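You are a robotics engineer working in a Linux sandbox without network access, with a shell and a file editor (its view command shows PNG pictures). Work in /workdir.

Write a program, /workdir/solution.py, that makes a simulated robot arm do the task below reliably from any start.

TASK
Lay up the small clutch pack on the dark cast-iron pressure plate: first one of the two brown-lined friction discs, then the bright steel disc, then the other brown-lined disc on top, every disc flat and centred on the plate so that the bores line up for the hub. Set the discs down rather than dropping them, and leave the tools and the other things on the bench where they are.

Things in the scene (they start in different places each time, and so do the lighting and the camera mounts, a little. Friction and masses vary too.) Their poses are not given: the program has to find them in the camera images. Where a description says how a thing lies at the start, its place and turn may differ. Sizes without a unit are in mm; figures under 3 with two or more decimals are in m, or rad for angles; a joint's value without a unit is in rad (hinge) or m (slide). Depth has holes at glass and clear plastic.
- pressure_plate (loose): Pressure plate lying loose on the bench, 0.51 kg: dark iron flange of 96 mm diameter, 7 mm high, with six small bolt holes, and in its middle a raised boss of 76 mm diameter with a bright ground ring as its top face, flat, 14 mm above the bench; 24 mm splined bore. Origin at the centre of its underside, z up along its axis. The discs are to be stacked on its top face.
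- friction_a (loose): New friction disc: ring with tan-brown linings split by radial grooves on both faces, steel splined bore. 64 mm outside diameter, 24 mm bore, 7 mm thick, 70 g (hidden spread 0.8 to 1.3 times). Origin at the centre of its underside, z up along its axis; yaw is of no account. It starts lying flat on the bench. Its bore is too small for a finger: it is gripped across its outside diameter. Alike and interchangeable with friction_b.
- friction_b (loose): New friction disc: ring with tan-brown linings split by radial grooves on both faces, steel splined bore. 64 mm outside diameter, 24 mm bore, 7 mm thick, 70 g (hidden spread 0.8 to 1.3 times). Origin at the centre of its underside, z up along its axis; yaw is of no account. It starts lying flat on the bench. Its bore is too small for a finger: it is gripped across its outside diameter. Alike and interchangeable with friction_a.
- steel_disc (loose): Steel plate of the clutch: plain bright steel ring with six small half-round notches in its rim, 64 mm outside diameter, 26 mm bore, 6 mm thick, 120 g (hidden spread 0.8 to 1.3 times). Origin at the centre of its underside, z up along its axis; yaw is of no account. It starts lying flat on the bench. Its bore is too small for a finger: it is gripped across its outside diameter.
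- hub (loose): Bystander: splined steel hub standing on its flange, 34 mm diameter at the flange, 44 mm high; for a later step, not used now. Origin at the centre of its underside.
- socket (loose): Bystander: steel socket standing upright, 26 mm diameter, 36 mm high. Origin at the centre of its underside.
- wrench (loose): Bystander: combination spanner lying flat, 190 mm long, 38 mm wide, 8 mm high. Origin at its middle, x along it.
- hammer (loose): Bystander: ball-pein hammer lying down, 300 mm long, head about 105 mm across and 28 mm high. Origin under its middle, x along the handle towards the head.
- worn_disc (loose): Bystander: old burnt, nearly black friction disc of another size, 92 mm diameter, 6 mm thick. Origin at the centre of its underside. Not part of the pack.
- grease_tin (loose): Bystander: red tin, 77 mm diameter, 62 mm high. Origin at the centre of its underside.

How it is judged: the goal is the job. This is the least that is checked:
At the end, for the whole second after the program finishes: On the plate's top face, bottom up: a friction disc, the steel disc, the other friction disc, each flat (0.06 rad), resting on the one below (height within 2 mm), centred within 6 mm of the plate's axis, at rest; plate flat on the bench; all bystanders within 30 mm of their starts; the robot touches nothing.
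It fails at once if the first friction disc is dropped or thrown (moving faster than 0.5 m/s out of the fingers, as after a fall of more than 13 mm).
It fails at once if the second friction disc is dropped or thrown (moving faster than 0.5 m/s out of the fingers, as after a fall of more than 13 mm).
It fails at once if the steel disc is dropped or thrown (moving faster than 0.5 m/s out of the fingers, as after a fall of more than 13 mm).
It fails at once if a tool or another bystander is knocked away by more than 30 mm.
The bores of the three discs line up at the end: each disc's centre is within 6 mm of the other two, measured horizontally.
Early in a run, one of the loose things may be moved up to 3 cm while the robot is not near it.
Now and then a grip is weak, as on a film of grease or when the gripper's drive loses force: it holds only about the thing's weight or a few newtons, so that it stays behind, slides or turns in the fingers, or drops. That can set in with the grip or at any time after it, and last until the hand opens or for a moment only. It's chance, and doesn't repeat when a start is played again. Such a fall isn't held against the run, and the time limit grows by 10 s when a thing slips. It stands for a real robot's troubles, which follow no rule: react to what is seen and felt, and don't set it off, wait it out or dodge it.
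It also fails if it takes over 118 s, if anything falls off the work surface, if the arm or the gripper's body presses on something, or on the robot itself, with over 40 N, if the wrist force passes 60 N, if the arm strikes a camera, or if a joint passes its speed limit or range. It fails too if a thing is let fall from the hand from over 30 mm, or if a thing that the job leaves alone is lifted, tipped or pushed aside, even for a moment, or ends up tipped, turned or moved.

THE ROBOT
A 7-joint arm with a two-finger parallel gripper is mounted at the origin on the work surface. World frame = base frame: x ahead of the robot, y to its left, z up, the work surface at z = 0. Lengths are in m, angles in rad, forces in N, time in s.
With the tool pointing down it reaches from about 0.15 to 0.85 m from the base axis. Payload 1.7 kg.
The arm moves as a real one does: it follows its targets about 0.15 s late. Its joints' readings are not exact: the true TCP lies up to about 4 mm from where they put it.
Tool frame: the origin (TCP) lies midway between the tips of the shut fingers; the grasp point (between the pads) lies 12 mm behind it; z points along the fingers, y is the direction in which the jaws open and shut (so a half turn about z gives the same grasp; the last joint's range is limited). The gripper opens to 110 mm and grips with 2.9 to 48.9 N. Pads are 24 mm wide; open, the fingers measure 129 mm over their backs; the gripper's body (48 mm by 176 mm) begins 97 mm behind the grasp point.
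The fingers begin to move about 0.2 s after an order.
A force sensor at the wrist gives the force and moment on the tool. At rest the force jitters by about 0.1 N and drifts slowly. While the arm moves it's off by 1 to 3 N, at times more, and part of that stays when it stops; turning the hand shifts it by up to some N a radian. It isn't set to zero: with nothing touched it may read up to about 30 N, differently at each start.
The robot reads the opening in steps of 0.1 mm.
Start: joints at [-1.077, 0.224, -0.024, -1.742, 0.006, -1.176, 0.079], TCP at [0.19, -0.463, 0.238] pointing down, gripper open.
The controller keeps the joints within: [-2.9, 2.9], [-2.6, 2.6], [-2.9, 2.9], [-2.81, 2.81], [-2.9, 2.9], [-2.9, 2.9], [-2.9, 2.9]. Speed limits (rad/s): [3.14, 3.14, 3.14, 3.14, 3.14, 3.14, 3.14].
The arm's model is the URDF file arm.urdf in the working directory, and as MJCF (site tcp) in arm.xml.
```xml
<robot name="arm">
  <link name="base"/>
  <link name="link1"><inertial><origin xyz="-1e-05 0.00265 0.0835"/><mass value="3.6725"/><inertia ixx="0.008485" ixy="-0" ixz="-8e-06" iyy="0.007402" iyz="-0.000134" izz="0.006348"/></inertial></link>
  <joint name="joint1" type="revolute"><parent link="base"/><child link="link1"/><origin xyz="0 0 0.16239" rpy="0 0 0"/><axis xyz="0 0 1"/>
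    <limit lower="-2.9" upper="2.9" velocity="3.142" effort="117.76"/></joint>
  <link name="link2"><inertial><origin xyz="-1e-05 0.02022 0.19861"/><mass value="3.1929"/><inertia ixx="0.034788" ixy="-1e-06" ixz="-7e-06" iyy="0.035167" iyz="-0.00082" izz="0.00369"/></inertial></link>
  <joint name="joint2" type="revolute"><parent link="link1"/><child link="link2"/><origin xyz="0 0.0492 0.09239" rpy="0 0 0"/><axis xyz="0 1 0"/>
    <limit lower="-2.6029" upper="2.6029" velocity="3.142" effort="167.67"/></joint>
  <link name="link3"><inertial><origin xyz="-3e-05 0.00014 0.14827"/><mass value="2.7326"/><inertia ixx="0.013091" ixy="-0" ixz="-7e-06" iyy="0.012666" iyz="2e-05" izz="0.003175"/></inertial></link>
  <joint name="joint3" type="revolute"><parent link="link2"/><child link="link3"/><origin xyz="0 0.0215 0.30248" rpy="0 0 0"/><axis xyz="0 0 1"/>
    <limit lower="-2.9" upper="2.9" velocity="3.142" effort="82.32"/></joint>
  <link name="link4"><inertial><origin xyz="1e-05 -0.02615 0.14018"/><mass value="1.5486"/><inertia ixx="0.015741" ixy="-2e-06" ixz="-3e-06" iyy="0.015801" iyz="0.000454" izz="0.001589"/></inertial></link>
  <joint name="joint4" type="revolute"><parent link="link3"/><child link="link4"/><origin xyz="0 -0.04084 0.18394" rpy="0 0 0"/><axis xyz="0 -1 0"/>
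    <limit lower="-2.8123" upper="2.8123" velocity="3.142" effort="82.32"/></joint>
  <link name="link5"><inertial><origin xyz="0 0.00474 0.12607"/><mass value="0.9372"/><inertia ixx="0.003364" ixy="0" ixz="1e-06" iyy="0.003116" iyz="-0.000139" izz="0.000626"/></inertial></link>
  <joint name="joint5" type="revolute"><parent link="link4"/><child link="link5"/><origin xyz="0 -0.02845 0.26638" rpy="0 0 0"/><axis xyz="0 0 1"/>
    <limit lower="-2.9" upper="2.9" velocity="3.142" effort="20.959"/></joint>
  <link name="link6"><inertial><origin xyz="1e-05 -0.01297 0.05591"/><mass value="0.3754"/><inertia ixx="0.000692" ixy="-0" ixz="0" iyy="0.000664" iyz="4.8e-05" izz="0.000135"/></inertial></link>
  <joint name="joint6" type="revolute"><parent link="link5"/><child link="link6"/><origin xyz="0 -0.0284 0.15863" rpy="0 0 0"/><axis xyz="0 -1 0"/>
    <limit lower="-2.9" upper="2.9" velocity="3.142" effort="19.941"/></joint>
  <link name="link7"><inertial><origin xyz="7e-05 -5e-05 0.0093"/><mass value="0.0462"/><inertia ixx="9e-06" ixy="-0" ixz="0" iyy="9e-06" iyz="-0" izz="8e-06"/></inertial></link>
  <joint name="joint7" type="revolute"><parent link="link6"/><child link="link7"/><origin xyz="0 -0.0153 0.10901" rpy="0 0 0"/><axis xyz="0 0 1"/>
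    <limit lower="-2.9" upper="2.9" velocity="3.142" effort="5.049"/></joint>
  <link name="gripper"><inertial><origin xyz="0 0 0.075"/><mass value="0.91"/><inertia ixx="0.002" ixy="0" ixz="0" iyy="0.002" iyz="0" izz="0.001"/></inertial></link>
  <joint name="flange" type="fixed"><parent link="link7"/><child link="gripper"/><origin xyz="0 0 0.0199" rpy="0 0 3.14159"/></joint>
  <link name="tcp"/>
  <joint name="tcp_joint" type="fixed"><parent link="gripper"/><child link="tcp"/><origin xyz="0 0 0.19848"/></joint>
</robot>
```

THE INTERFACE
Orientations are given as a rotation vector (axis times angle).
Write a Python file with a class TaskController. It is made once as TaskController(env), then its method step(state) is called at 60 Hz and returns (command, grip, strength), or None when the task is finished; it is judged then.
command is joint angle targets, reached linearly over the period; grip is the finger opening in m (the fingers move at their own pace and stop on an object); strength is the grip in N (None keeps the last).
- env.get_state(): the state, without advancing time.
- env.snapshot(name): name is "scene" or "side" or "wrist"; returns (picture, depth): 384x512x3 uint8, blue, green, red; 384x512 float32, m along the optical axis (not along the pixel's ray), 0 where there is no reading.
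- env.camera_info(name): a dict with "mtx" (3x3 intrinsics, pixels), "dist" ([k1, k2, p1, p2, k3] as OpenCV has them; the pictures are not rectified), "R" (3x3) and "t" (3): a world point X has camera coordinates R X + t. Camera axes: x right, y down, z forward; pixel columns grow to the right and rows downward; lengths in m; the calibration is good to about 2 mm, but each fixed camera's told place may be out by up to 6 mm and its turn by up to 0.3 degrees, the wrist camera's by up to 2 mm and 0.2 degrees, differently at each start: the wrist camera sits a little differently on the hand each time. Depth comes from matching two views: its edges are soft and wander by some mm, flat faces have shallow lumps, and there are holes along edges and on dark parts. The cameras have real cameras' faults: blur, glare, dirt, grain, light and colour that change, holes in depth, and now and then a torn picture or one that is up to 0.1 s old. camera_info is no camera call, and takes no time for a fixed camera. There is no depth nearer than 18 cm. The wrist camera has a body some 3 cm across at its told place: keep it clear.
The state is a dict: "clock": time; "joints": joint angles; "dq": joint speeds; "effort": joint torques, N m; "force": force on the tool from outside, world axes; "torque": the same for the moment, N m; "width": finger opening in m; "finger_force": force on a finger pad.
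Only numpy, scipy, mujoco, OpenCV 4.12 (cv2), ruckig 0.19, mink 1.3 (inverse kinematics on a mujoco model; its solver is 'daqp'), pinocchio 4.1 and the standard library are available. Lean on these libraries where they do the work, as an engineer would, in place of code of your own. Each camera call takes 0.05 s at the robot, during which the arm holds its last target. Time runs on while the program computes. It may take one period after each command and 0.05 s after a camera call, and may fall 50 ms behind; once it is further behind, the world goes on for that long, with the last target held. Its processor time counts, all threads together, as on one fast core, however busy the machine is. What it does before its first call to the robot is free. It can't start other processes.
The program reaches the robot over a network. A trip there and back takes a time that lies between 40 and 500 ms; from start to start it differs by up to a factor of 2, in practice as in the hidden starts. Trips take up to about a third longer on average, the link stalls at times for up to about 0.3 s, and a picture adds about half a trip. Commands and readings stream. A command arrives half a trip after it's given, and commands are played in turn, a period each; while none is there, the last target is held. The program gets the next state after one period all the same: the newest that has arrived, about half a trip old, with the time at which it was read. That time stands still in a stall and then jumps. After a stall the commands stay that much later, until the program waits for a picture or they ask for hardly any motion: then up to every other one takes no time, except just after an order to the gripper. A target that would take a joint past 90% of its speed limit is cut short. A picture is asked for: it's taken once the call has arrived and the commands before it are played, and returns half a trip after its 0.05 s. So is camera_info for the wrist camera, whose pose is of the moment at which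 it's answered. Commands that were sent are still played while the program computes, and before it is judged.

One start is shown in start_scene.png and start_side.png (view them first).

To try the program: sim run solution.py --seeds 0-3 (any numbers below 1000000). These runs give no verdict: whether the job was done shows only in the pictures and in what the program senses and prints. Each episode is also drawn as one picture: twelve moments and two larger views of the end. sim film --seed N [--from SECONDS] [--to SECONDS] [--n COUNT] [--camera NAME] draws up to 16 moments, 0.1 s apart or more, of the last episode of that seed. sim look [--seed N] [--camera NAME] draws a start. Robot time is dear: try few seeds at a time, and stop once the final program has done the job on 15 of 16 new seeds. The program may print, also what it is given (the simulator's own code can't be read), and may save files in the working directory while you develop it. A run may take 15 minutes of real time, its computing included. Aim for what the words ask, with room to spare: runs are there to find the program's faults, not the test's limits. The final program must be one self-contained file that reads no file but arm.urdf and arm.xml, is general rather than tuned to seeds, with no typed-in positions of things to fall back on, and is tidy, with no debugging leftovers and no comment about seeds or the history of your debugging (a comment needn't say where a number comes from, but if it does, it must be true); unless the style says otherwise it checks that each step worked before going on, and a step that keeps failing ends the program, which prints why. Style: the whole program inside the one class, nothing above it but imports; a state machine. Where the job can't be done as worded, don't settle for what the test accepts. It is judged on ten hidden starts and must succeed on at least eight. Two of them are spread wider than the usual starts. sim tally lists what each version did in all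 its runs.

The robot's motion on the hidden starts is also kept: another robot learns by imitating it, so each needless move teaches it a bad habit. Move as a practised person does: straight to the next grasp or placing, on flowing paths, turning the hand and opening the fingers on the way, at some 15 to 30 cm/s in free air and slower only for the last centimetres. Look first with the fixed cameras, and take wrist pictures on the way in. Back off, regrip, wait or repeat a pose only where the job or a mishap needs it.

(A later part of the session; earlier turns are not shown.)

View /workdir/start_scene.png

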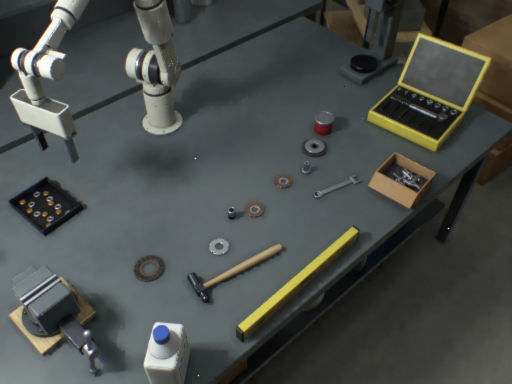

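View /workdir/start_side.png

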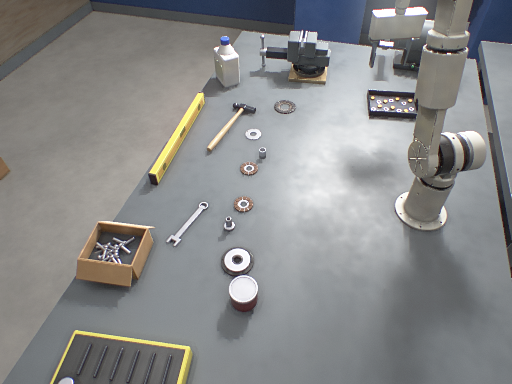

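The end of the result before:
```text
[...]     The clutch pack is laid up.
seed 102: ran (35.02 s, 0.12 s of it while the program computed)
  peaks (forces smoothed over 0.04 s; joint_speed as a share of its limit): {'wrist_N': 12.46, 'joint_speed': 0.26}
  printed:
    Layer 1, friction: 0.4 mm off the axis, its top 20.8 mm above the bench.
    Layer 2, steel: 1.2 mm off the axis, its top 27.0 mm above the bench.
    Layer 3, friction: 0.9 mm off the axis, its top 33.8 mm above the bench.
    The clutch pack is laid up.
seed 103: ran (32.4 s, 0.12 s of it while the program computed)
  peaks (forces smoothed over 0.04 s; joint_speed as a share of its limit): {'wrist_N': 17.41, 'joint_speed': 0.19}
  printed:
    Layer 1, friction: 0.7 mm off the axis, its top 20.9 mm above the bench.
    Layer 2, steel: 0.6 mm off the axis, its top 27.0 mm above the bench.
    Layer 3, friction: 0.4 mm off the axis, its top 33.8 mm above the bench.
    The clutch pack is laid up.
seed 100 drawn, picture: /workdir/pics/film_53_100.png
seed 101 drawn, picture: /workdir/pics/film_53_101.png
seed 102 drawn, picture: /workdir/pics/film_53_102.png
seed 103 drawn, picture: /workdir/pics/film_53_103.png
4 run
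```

```bash
cd /workdir; sim run solution.py --seeds 104-107
```

View /workdir/pics/film_53_102.png

```text
seed 104: ran (34.88 s, 0.1 s of it while the program computed)
  peaks (forces smoothed over 0.04 s; joint_speed as a share of its limit): {'wrist_N': 15.1, 'joint_speed': 0.21}
  printed:
    Layer 1, friction: 0.9 mm off the axis, its top 20.8 mm above the bench.
    Layer 2, steel: 0.8 mm off the axis, its top 27.1 mm above the bench.
    Layer 3, friction: 0.3 mm off the axis, its top 33.9 mm above the bench.
    The clutch pack is laid up.
seed 105: ran (36.04 s, 0.12 s of it while the program computed)
  peaks (forces smoothed over 0.04 s; joint_speed as a share of its limit): {'wrist_N': 16.02, 'joint_speed': 0.27}
  printed:
    Layer 1, friction: 0.1 mm off the axis, its top 20.9 mm above the bench.
    Layer 2, steel: 0.4 mm off the axis, its top 27.1 mm above the bench.
    Layer 3, friction: 0.7 mm off the axis, its top 33.9 mm above the bench.
    The clutch pack is laid up.
seed 106: ran (34.24 s, 0.11 s of it while the program computed)
  peaks (forces smoothed over 0.04 s; joint_speed as a share of its limit): {'wrist_N': 12.36, 'joint_speed': 0.19}
  printed:
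    Layer 1, friction: 0.3 mm off the axis, its top 20.8 mm above the bench.
    Layer 2, steel: 1.1 mm off the axis, its top 27.0 mm above the bench.
    Layer 3, friction: 0.9 mm off the axis, its top 33.7 mm above the bench.
    The clutch pack is laid up.
seed 107: ran (31.23 s, 0.11 s of it while the program computed)
  peaks (forces smoothed over 0.04 s; joint_speed as a share of its limit): {'wrist_N': 9.37, 'joint_speed': 0.17}
  printed:
    Layer 1, friction: 0.7 mm off the axis, its top 20.9 mm above the bench.
    Layer 2, steel: 0.5 mm off the axis, its top 27.1 mm above the bench.
    Layer 3, friction: 0.6 mm off the axis, its top 33.9 mm above the bench.
    The clutch pack is laid up.
seed 104 drawn, picture: /workdir/pics/film_57_104.png
seed 105 drawn, picture: /workdir/pics/film_57_105.png
seed 106 drawn, picture: /workdir/pics/film_57_106.png
seed 107 drawn, picture: /workdir/pics/film_57_107.png
4 run
```

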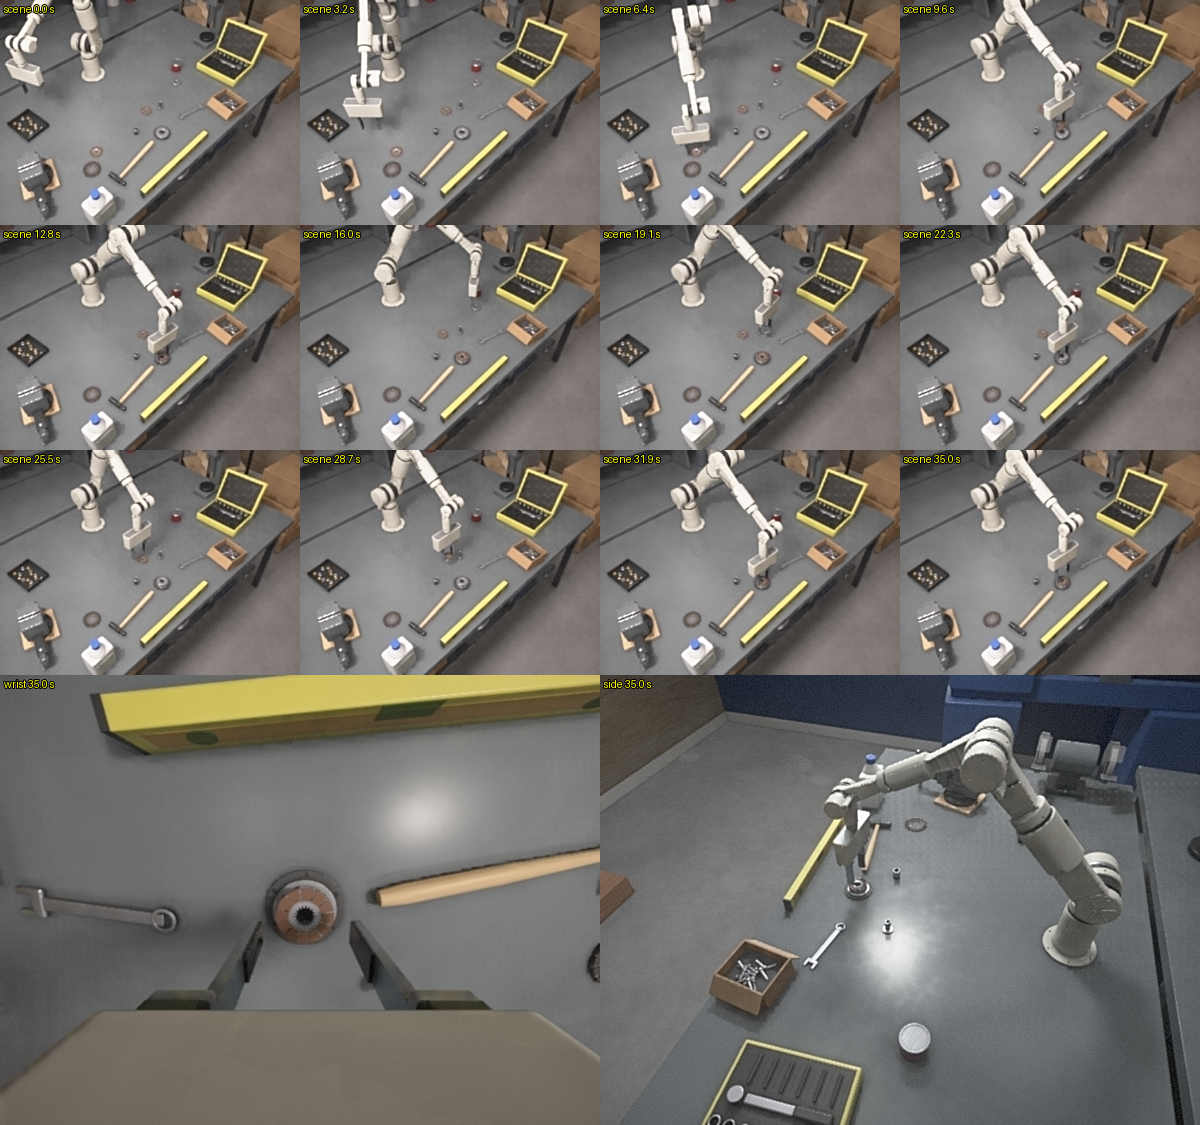

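```bash
cd /workdir; sim run solution.py --seeds 108-111; sim run solution.py --seeds 112-115
```

```text
seed 108: ran (35.75 s)
  peaks (forces smoothed over 0.04 s; joint_speed as a share of its limit): {'wrist_N': 20.75, 'joint_speed': 0.22}
  printed:
    Layer 1, friction: 1.1 mm off the axis, its top 20.9 mm above the bench.
    Layer 2, steel: 0.6 mm off the axis, its top 27.1 mm above the bench.
    Layer 3, friction: 0.3 mm off the axis, its top 33.9 mm above the bench.
    The clutch pack is laid up.
seed 109: ran (33.24 s)
  peaks (forces smoothed over 0.04 s; joint_speed as a share of its limit): {'wrist_N': 8.2, 'joint_speed': 0.22}
  printed:
    Layer 1, friction: 1.1 mm off the axis, its top 20.9 mm above the bench.
    Layer 2, steel: 1.2 mm off the axis, its top 27.1 mm above the bench.
    Layer 3, friction: 0.6 mm off the axis, its top 33.9 mm above the bench.
    The clutch pack is laid up.
seed 110: ran (35.38 s, 0.1 s of it while the program computed)
  peaks (forces smoothed over 0.04 s; joint_speed as a share of its limit): {'wrist_N': 17.62, 'joint_speed': 0.22}
  printed:
    Layer 1, friction: 0.8 mm off the axis, its top 20.8 mm above the bench.
    Trying again: the disc slipped from the fingers.
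    Layer 2, steel: 0.9 mm off the axis, its top 27.0 mm above the bench.
    Layer 3, friction: 0.3 mm off the axis, its top 33.9 mm above the bench.
    The clutch pack is laid up.
seed 111: ran (32.85 s, 0.09 s of it while the program computed)
  peaks (forces smoothed over 0.04 s; joint_speed as a share of its limit): {'wrist_N': 11.66, 'joint_speed': 0.19}
  printed:
    Layer 1, friction: 0.6 mm off the axis, its top 20.8 mm above the bench.
    Layer 2, steel: 0.8 mm off the axis, its top 27.1 mm above the bench.
    Layer 3, friction: 0.1 mm off the axis, its top 33.8 mm above the bench.
    The clutch pack is laid up.
seed 108 drawn, picture: /workdir/pics/film_61_108.png
seed 109 drawn, picture: /workdir/pics/film_61_109.png
seed 110 drawn, picture: /workdir/pics/film_61_110.png
seed 111 drawn, picture: /workdir/pics/film_61_111.png
4 run
seed 112: ran (34.14 s, 0.11 s of it while the program computed)
  peaks (forces smoothed over 0.04 s; joint_speed as a share of its limit): {'wrist_N': 9.43, 'joint_speed': 0.23}
  printed:
    Layer 1, friction: 0.4 mm off the axis, its top 20.9 mm above the bench.
    Layer 2, steel: 1.1 mm off the axis, its top 27.1 mm above the bench.
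    Layer 3, friction: 0.6 mm off the axis, its top 33.9 mm above the bench.
    The clutch pack is laid up.
seed 113: ran (29.31 s)
  peaks (forces smoothed over 0.04 s; joint_speed as a share of its limit): {'wrist_N': 11.74, 'joint_speed': 0.19}
  printed:
    Layer 1, friction: 0.5 mm off the axis, its top 20.9 mm above the bench.
    Layer 2, steel: 1.0 mm off the axis, its top 27.1 mm above the bench.
    Layer 3, friction: 0.6 mm off the axis, its top 33.9 mm above the bench.
    The clutch pack is laid up.
seed 114: ran (34.48 s, 0.21 s of it while the program computed)
  peaks (forces smoothed over 0.04 s; joint_speed as a share of its limit): {'wrist_N': 12.53, 'joint_speed': 0.22}
  printed:
    Layer 1, friction: 1.0 mm off the axis, its top 20.9 mm above the bench.
    Layer 2, steel: 1.0 mm off the axis, its top 27.0 mm above the bench.
    Layer 3, friction: 0.2 mm off the axis, its top 33.8 mm above the bench.
    The clutch pack is laid up.
seed 115: ran (34.92 s, 0.11 s of it while the program computed)
  peaks (forces smoothed over 0.04 s; joint_speed as a share of its limit): {'wrist_N': 32.3, 'joint_speed': 0.26}
  printed:
    Layer 1, friction: 0.1 mm off the axis, its top 20.9 mm above the bench.
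    Layer 2, steel: 0.6 mm off the axis, its top 27.1 mm above the bench.
    Layer 3, friction: 0.8 mm off the axis, its top 33.9 mm above the bench.
    The clutch pack is laid up.
seed 112 drawn, picture: /workdir/pics/film_65_112.png
seed 113 drawn, picture: /workdir/pics/film_65_113.png
seed 114 drawn, picture: /workdir/pics/film_65_114.png
seed 115 drawn, picture: /workdir/pics/film_65_115.png
4 run
```

```bash
cd /workdir; python3 - <<'E'
import cv2,glob,numpy as np
T=[];D=[]
for s in range(100,116):
    im=cv2.imread(glob.glob('pics/film_*_%d.png'%s)[0])
    t=cv2.resize(im[830:990,220:390],None,fx=2,fy=2,interpolation=cv2.INTER_CUBIC);cv2.putText(t,str(s),(5,18),0,.6,(0,255,255),2);T.append(t)
    a,b=im[0:225,0:300],im[450:675,900:1200]
    g=lambda x:(lambda y:np.clip(y/cv2.GaussianBlur(y,(0,0),12)*120,0,255).astype('u1'))(cv2.cvtColor(x,6).astype('f')+5)
    d=cv2.resize(cv2.merge([g(b),g(b),g(a)])[45:205,65:250],None,fx=2.6,fy=2.6,interpolation=cv2.INTER_CUBIC);cv2.putText(d,str(s),(5,18),0,.6,(0,255,255),2);D.append(d)
for n,L in(('ends',T),('diff',D)): cv2.imwrite('pics/%s.png'%n,np.vstack([np.hstack(L[i:i+4]) for i in range(0,16,4)]))
E
sim film --seed 115 --from 4 --to 34 --n 16 --camera wrist; sim tally solution.py
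```

View /workdir/pics/ends.png

View /workdir/pics/diff.png

```text
picture: /workdir/pics/part_2_115.png
version 1, dev/grab.py: 2 runs, on seeds 0-1; peak wrist force 0 N, highest fall 0 mm, largest shift of a thing to be left alone 0 mm
version 2, dev/grab.py: 24 runs, on seeds 0-23; peak wrist force 0 N, highest fall 0 mm, largest shift of a thing to be left alone 0 mm
version 3, dev/probe.py: 3 runs, on seeds 0,7,17; peak wrist force 22 N, highest fall 0 mm, largest shift of a thing to be left alone 1 mm
version 4, dev/run.py: 2 runs, on seeds 0-1; peak wrist force 10 N, highest fall 0 mm, largest shift of a thing to be left alone 0 mm
version 5, dev/run.py: 4 runs, on seeds 0-3; peak wrist force 10 N, highest fall 0 mm, largest shift of a thing to be left alone 0 mm
version 6, dev/run.py: 3 runs, on seeds 4-6; peak wrist force 14 N, highest fall 60 mm, largest shift of a thing to be left alone 0 mm
version 7, dev/run.py: 4 runs, on seeds 4,6-8; peak wrist force 17 N, highest fall 0 mm, largest shift of a thing to be left alone 0 mm
version 8, dev/run.py: 2 runs, on seeds 4,6; peak wrist force 19 N, highest fall 0 mm, largest shift of a thing to be left alone 0 mm
version 9, dev/run.py: 1 runs, on seeds 7; peak wrist force 17 N, highest fall 0 mm, largest shift of a thing to be left alone 0 mm
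version 10, dev/run.py: 2 runs, on seeds 8-9; peak wrist force 60 N, highest fall 26 mm, largest shift of a thing to be left alone 0 mm
version 11, dev/run.py: 2 runs, on seeds 9-10; peak wrist force 28 N, highest fall 26 mm, largest shift of a thing to be left alone 0 mm
version 12, solution.py as it stands: 16 runs, on seeds 100-115; peak wrist force 32 N, highest fall 0 mm, largest shift of a thing to be left alone 0 mm
```

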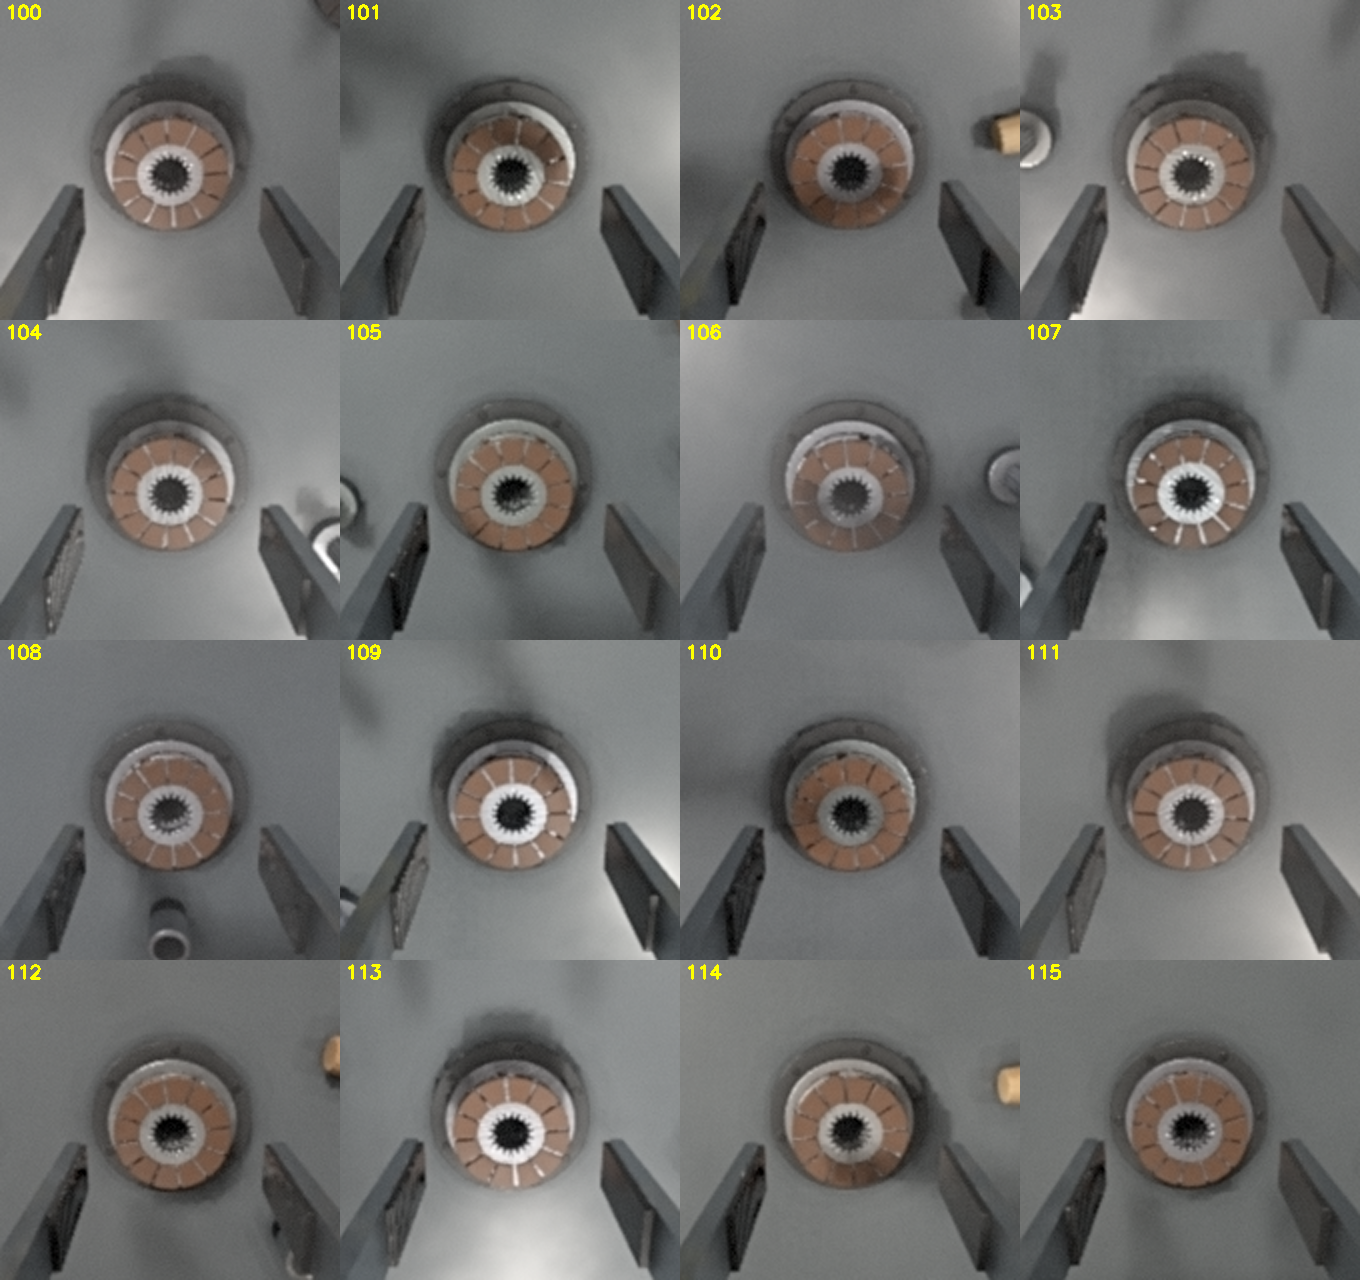

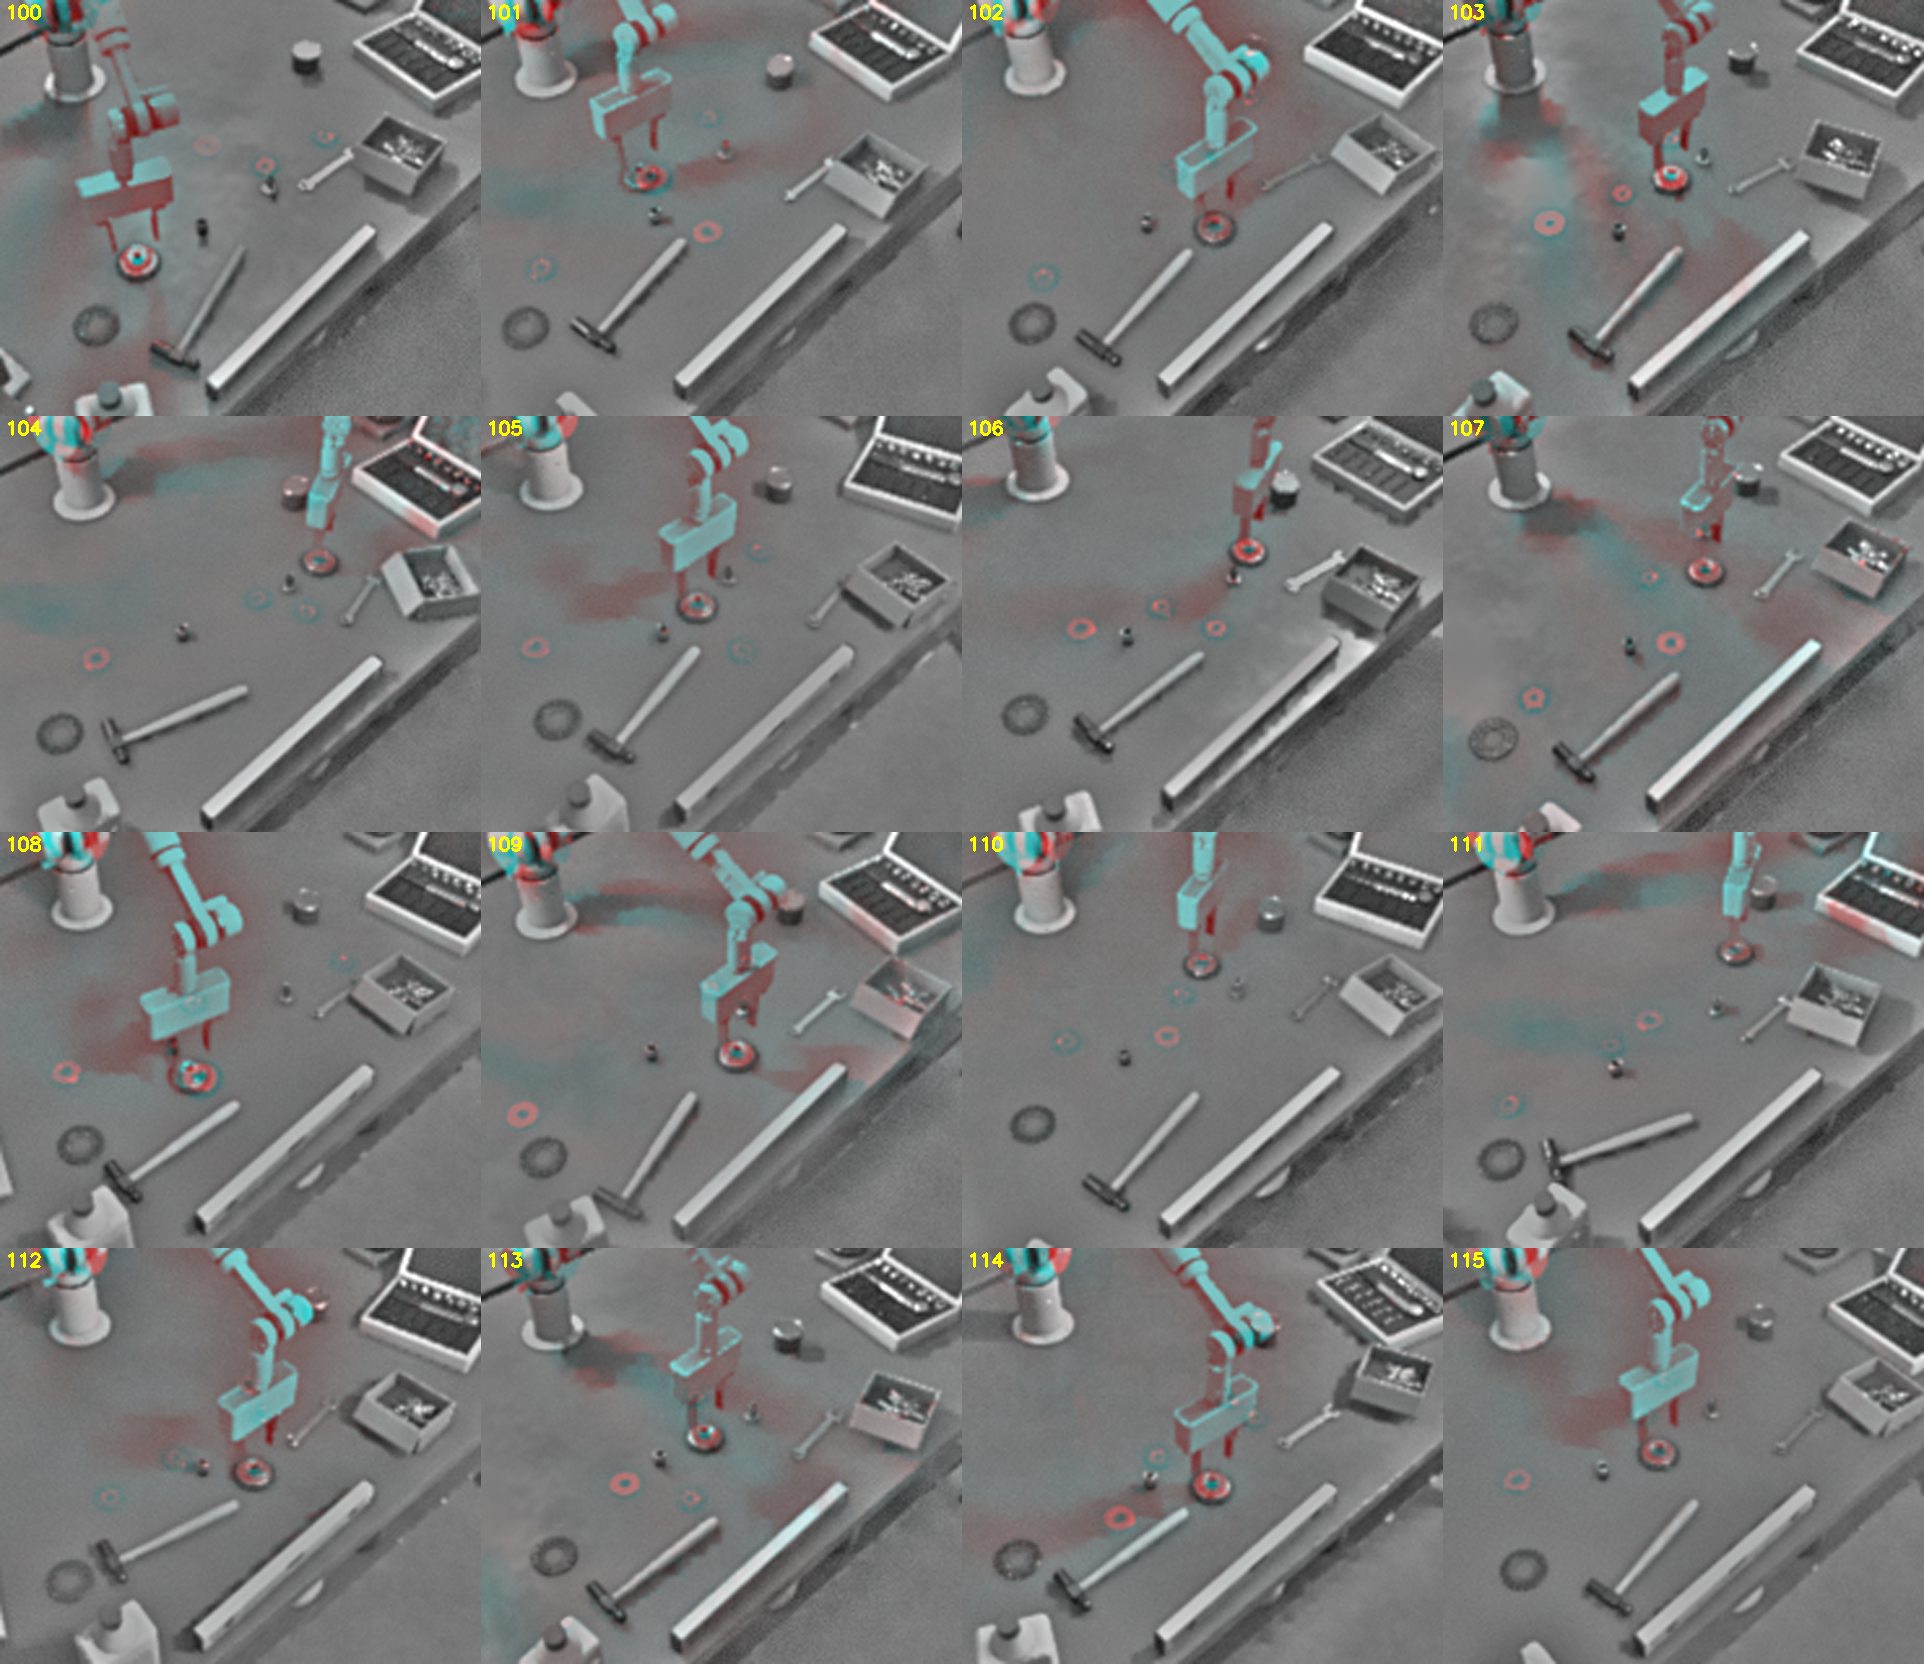

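```bash
cd /workdir; sim film --seed 101 --from 0 --to 9 --n 8 --camera side; sim film --seed 108 --from 0 --to 9 --n 8 --camera side; python3 - <<'E'
import cv2,numpy as np,glob
o=[]
for s in (101,108):
    im=cv2.imread(glob.glob('pics/part_*_%d.png'%s)[0]);h,w=im.shape[0]//2,im.shape[1]//4
    T=[im[i*h:(i+1)*h,j*w:(j+1)*w] for i in range(2) for j in range(4)]
    g=lambda x:cv2.cvtColor(x,6)
    o.append(np.hstack([cv2.resize(cv2.merge([g(T[k]),g(T[k]),g(T[0])]),None,fx=2,fy=2,interpolation=2) for k in (2,4,6)]))
cv2.imwrite('pics/v.png',np.vstack(o))
E
```

View /workdir/pics/v.png

View /workdir/pics/part_2_115.png

```text
picture: /workdir/pics/part_3_101.png
picture: /workdir/pics/part_4_108.png
```

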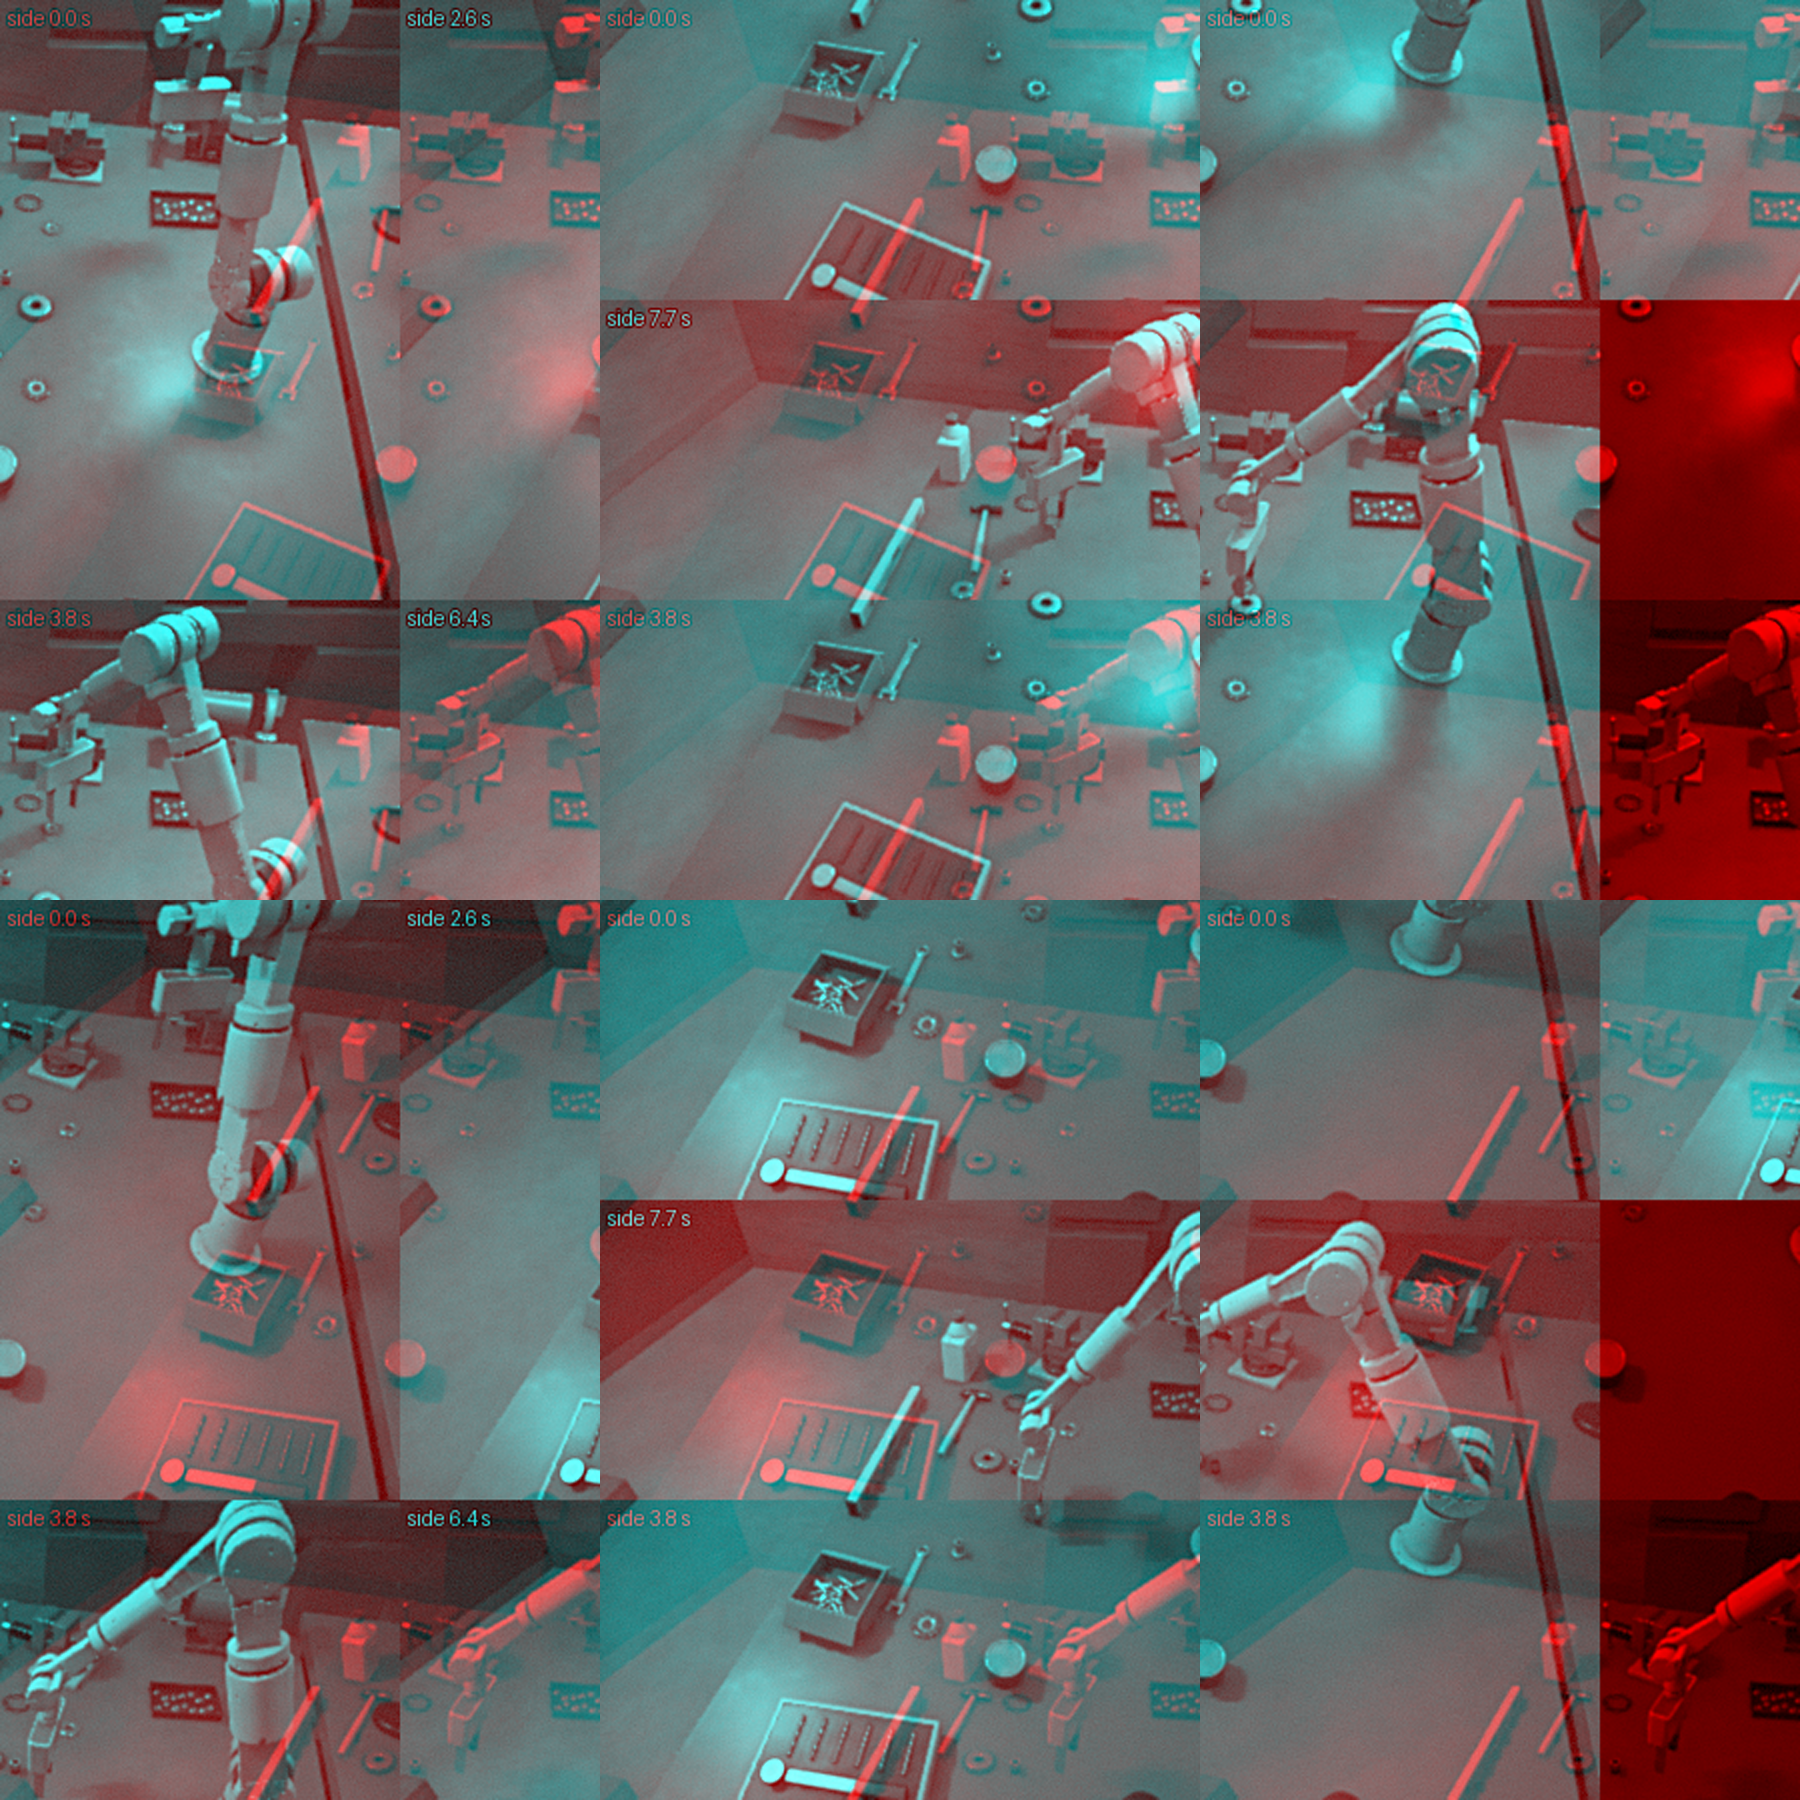

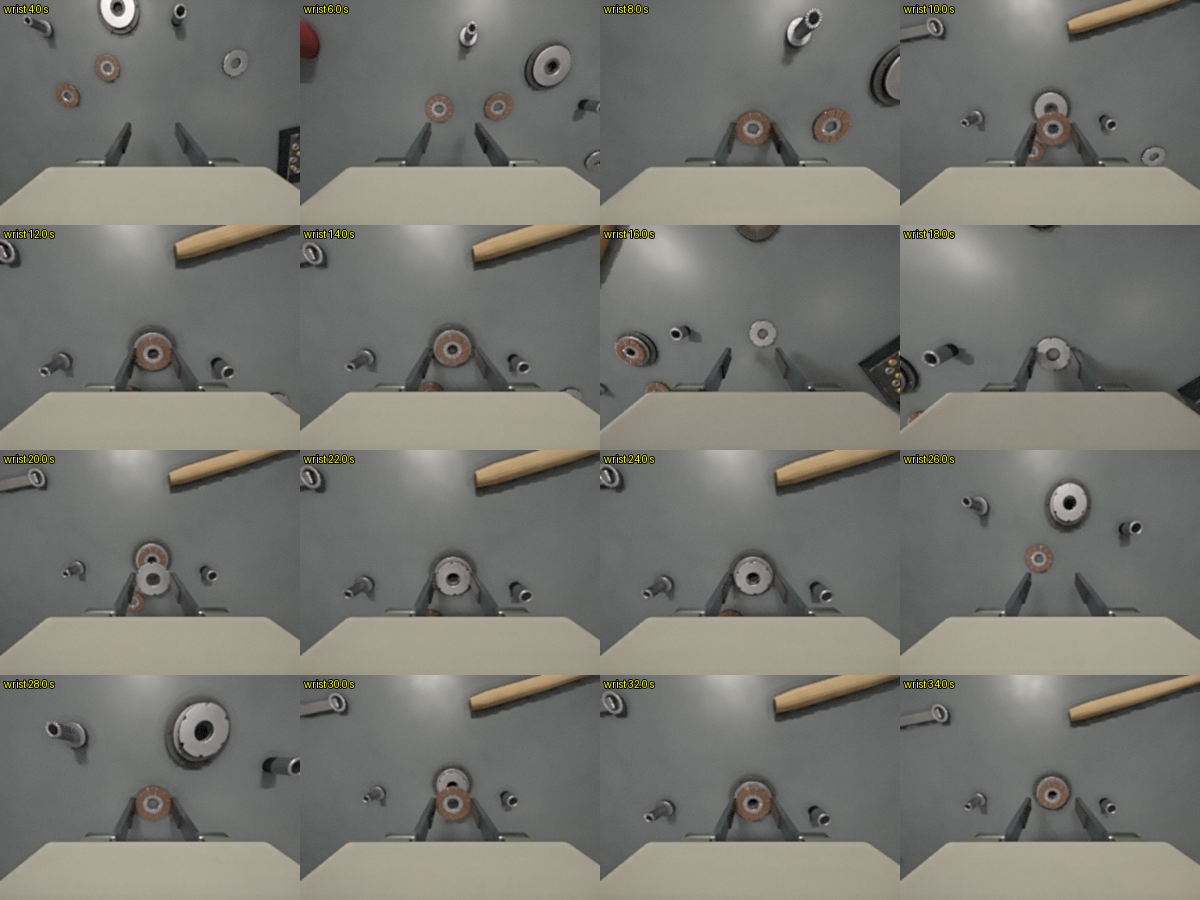

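```bash
cd /workdir; python3 - <<'E'
import cv2,numpy as np,glob
o=[]
for s in (101,108):
    im=cv2.imread(glob.glob('pics/part_*_%d.png'%s)[0]);h,w=300,400
    T=[im[i*h:(i+1)*h,j*w:(j+1)*w] for i in range(3) for j in range(3)]
    g=lambda x:cv2.cvtColor(x,6)
    o.append(np.hstack([cv2.resize(cv2.merge([g(T[k]),g(T[k]),g(T[0])]),None,fx=1.5,fy=1.5,interpolation=2) for k in (2,3,5)]))
cv2.imwrite('pics/v.png',np.vstack(o))
E
grep -n "note\|seed\|pickle\|open(" solution.py; sim tally solution.py | tail -1
```

View /workdir/pics/v.png

```text
version 12, solution.py as it stands: 16 runs, on seeds 100-115; peak wrist force 32 N, highest fall 0 mm, largest shift of a thing to be left alone 0 mm
```

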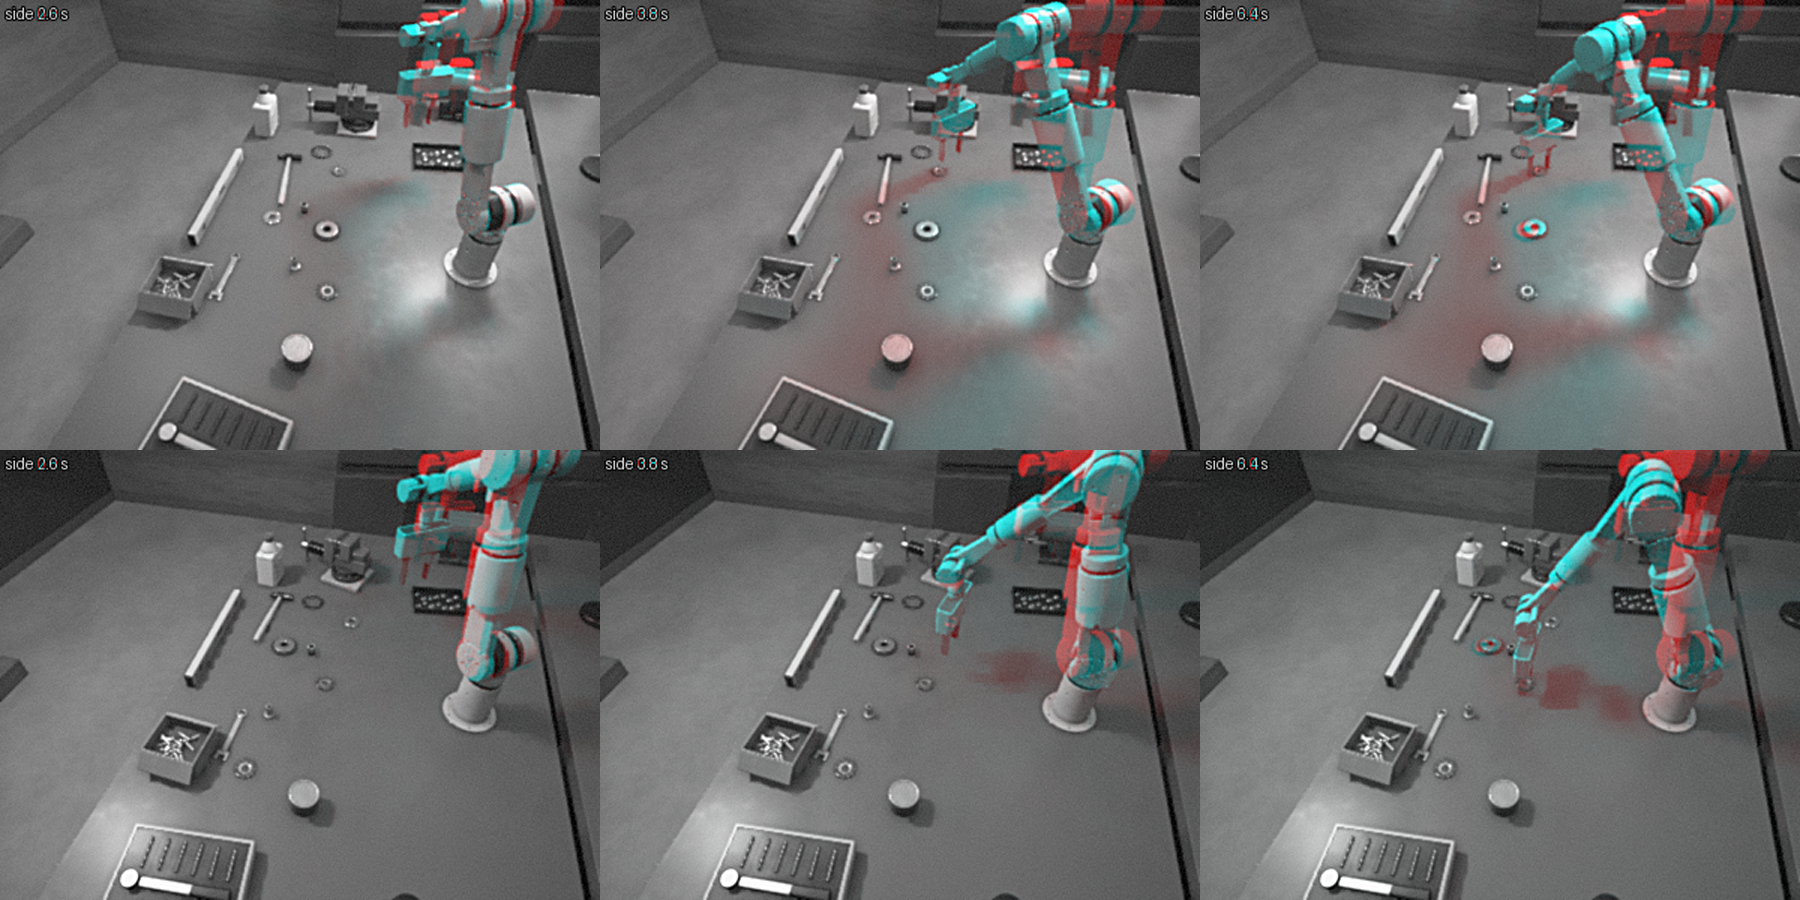

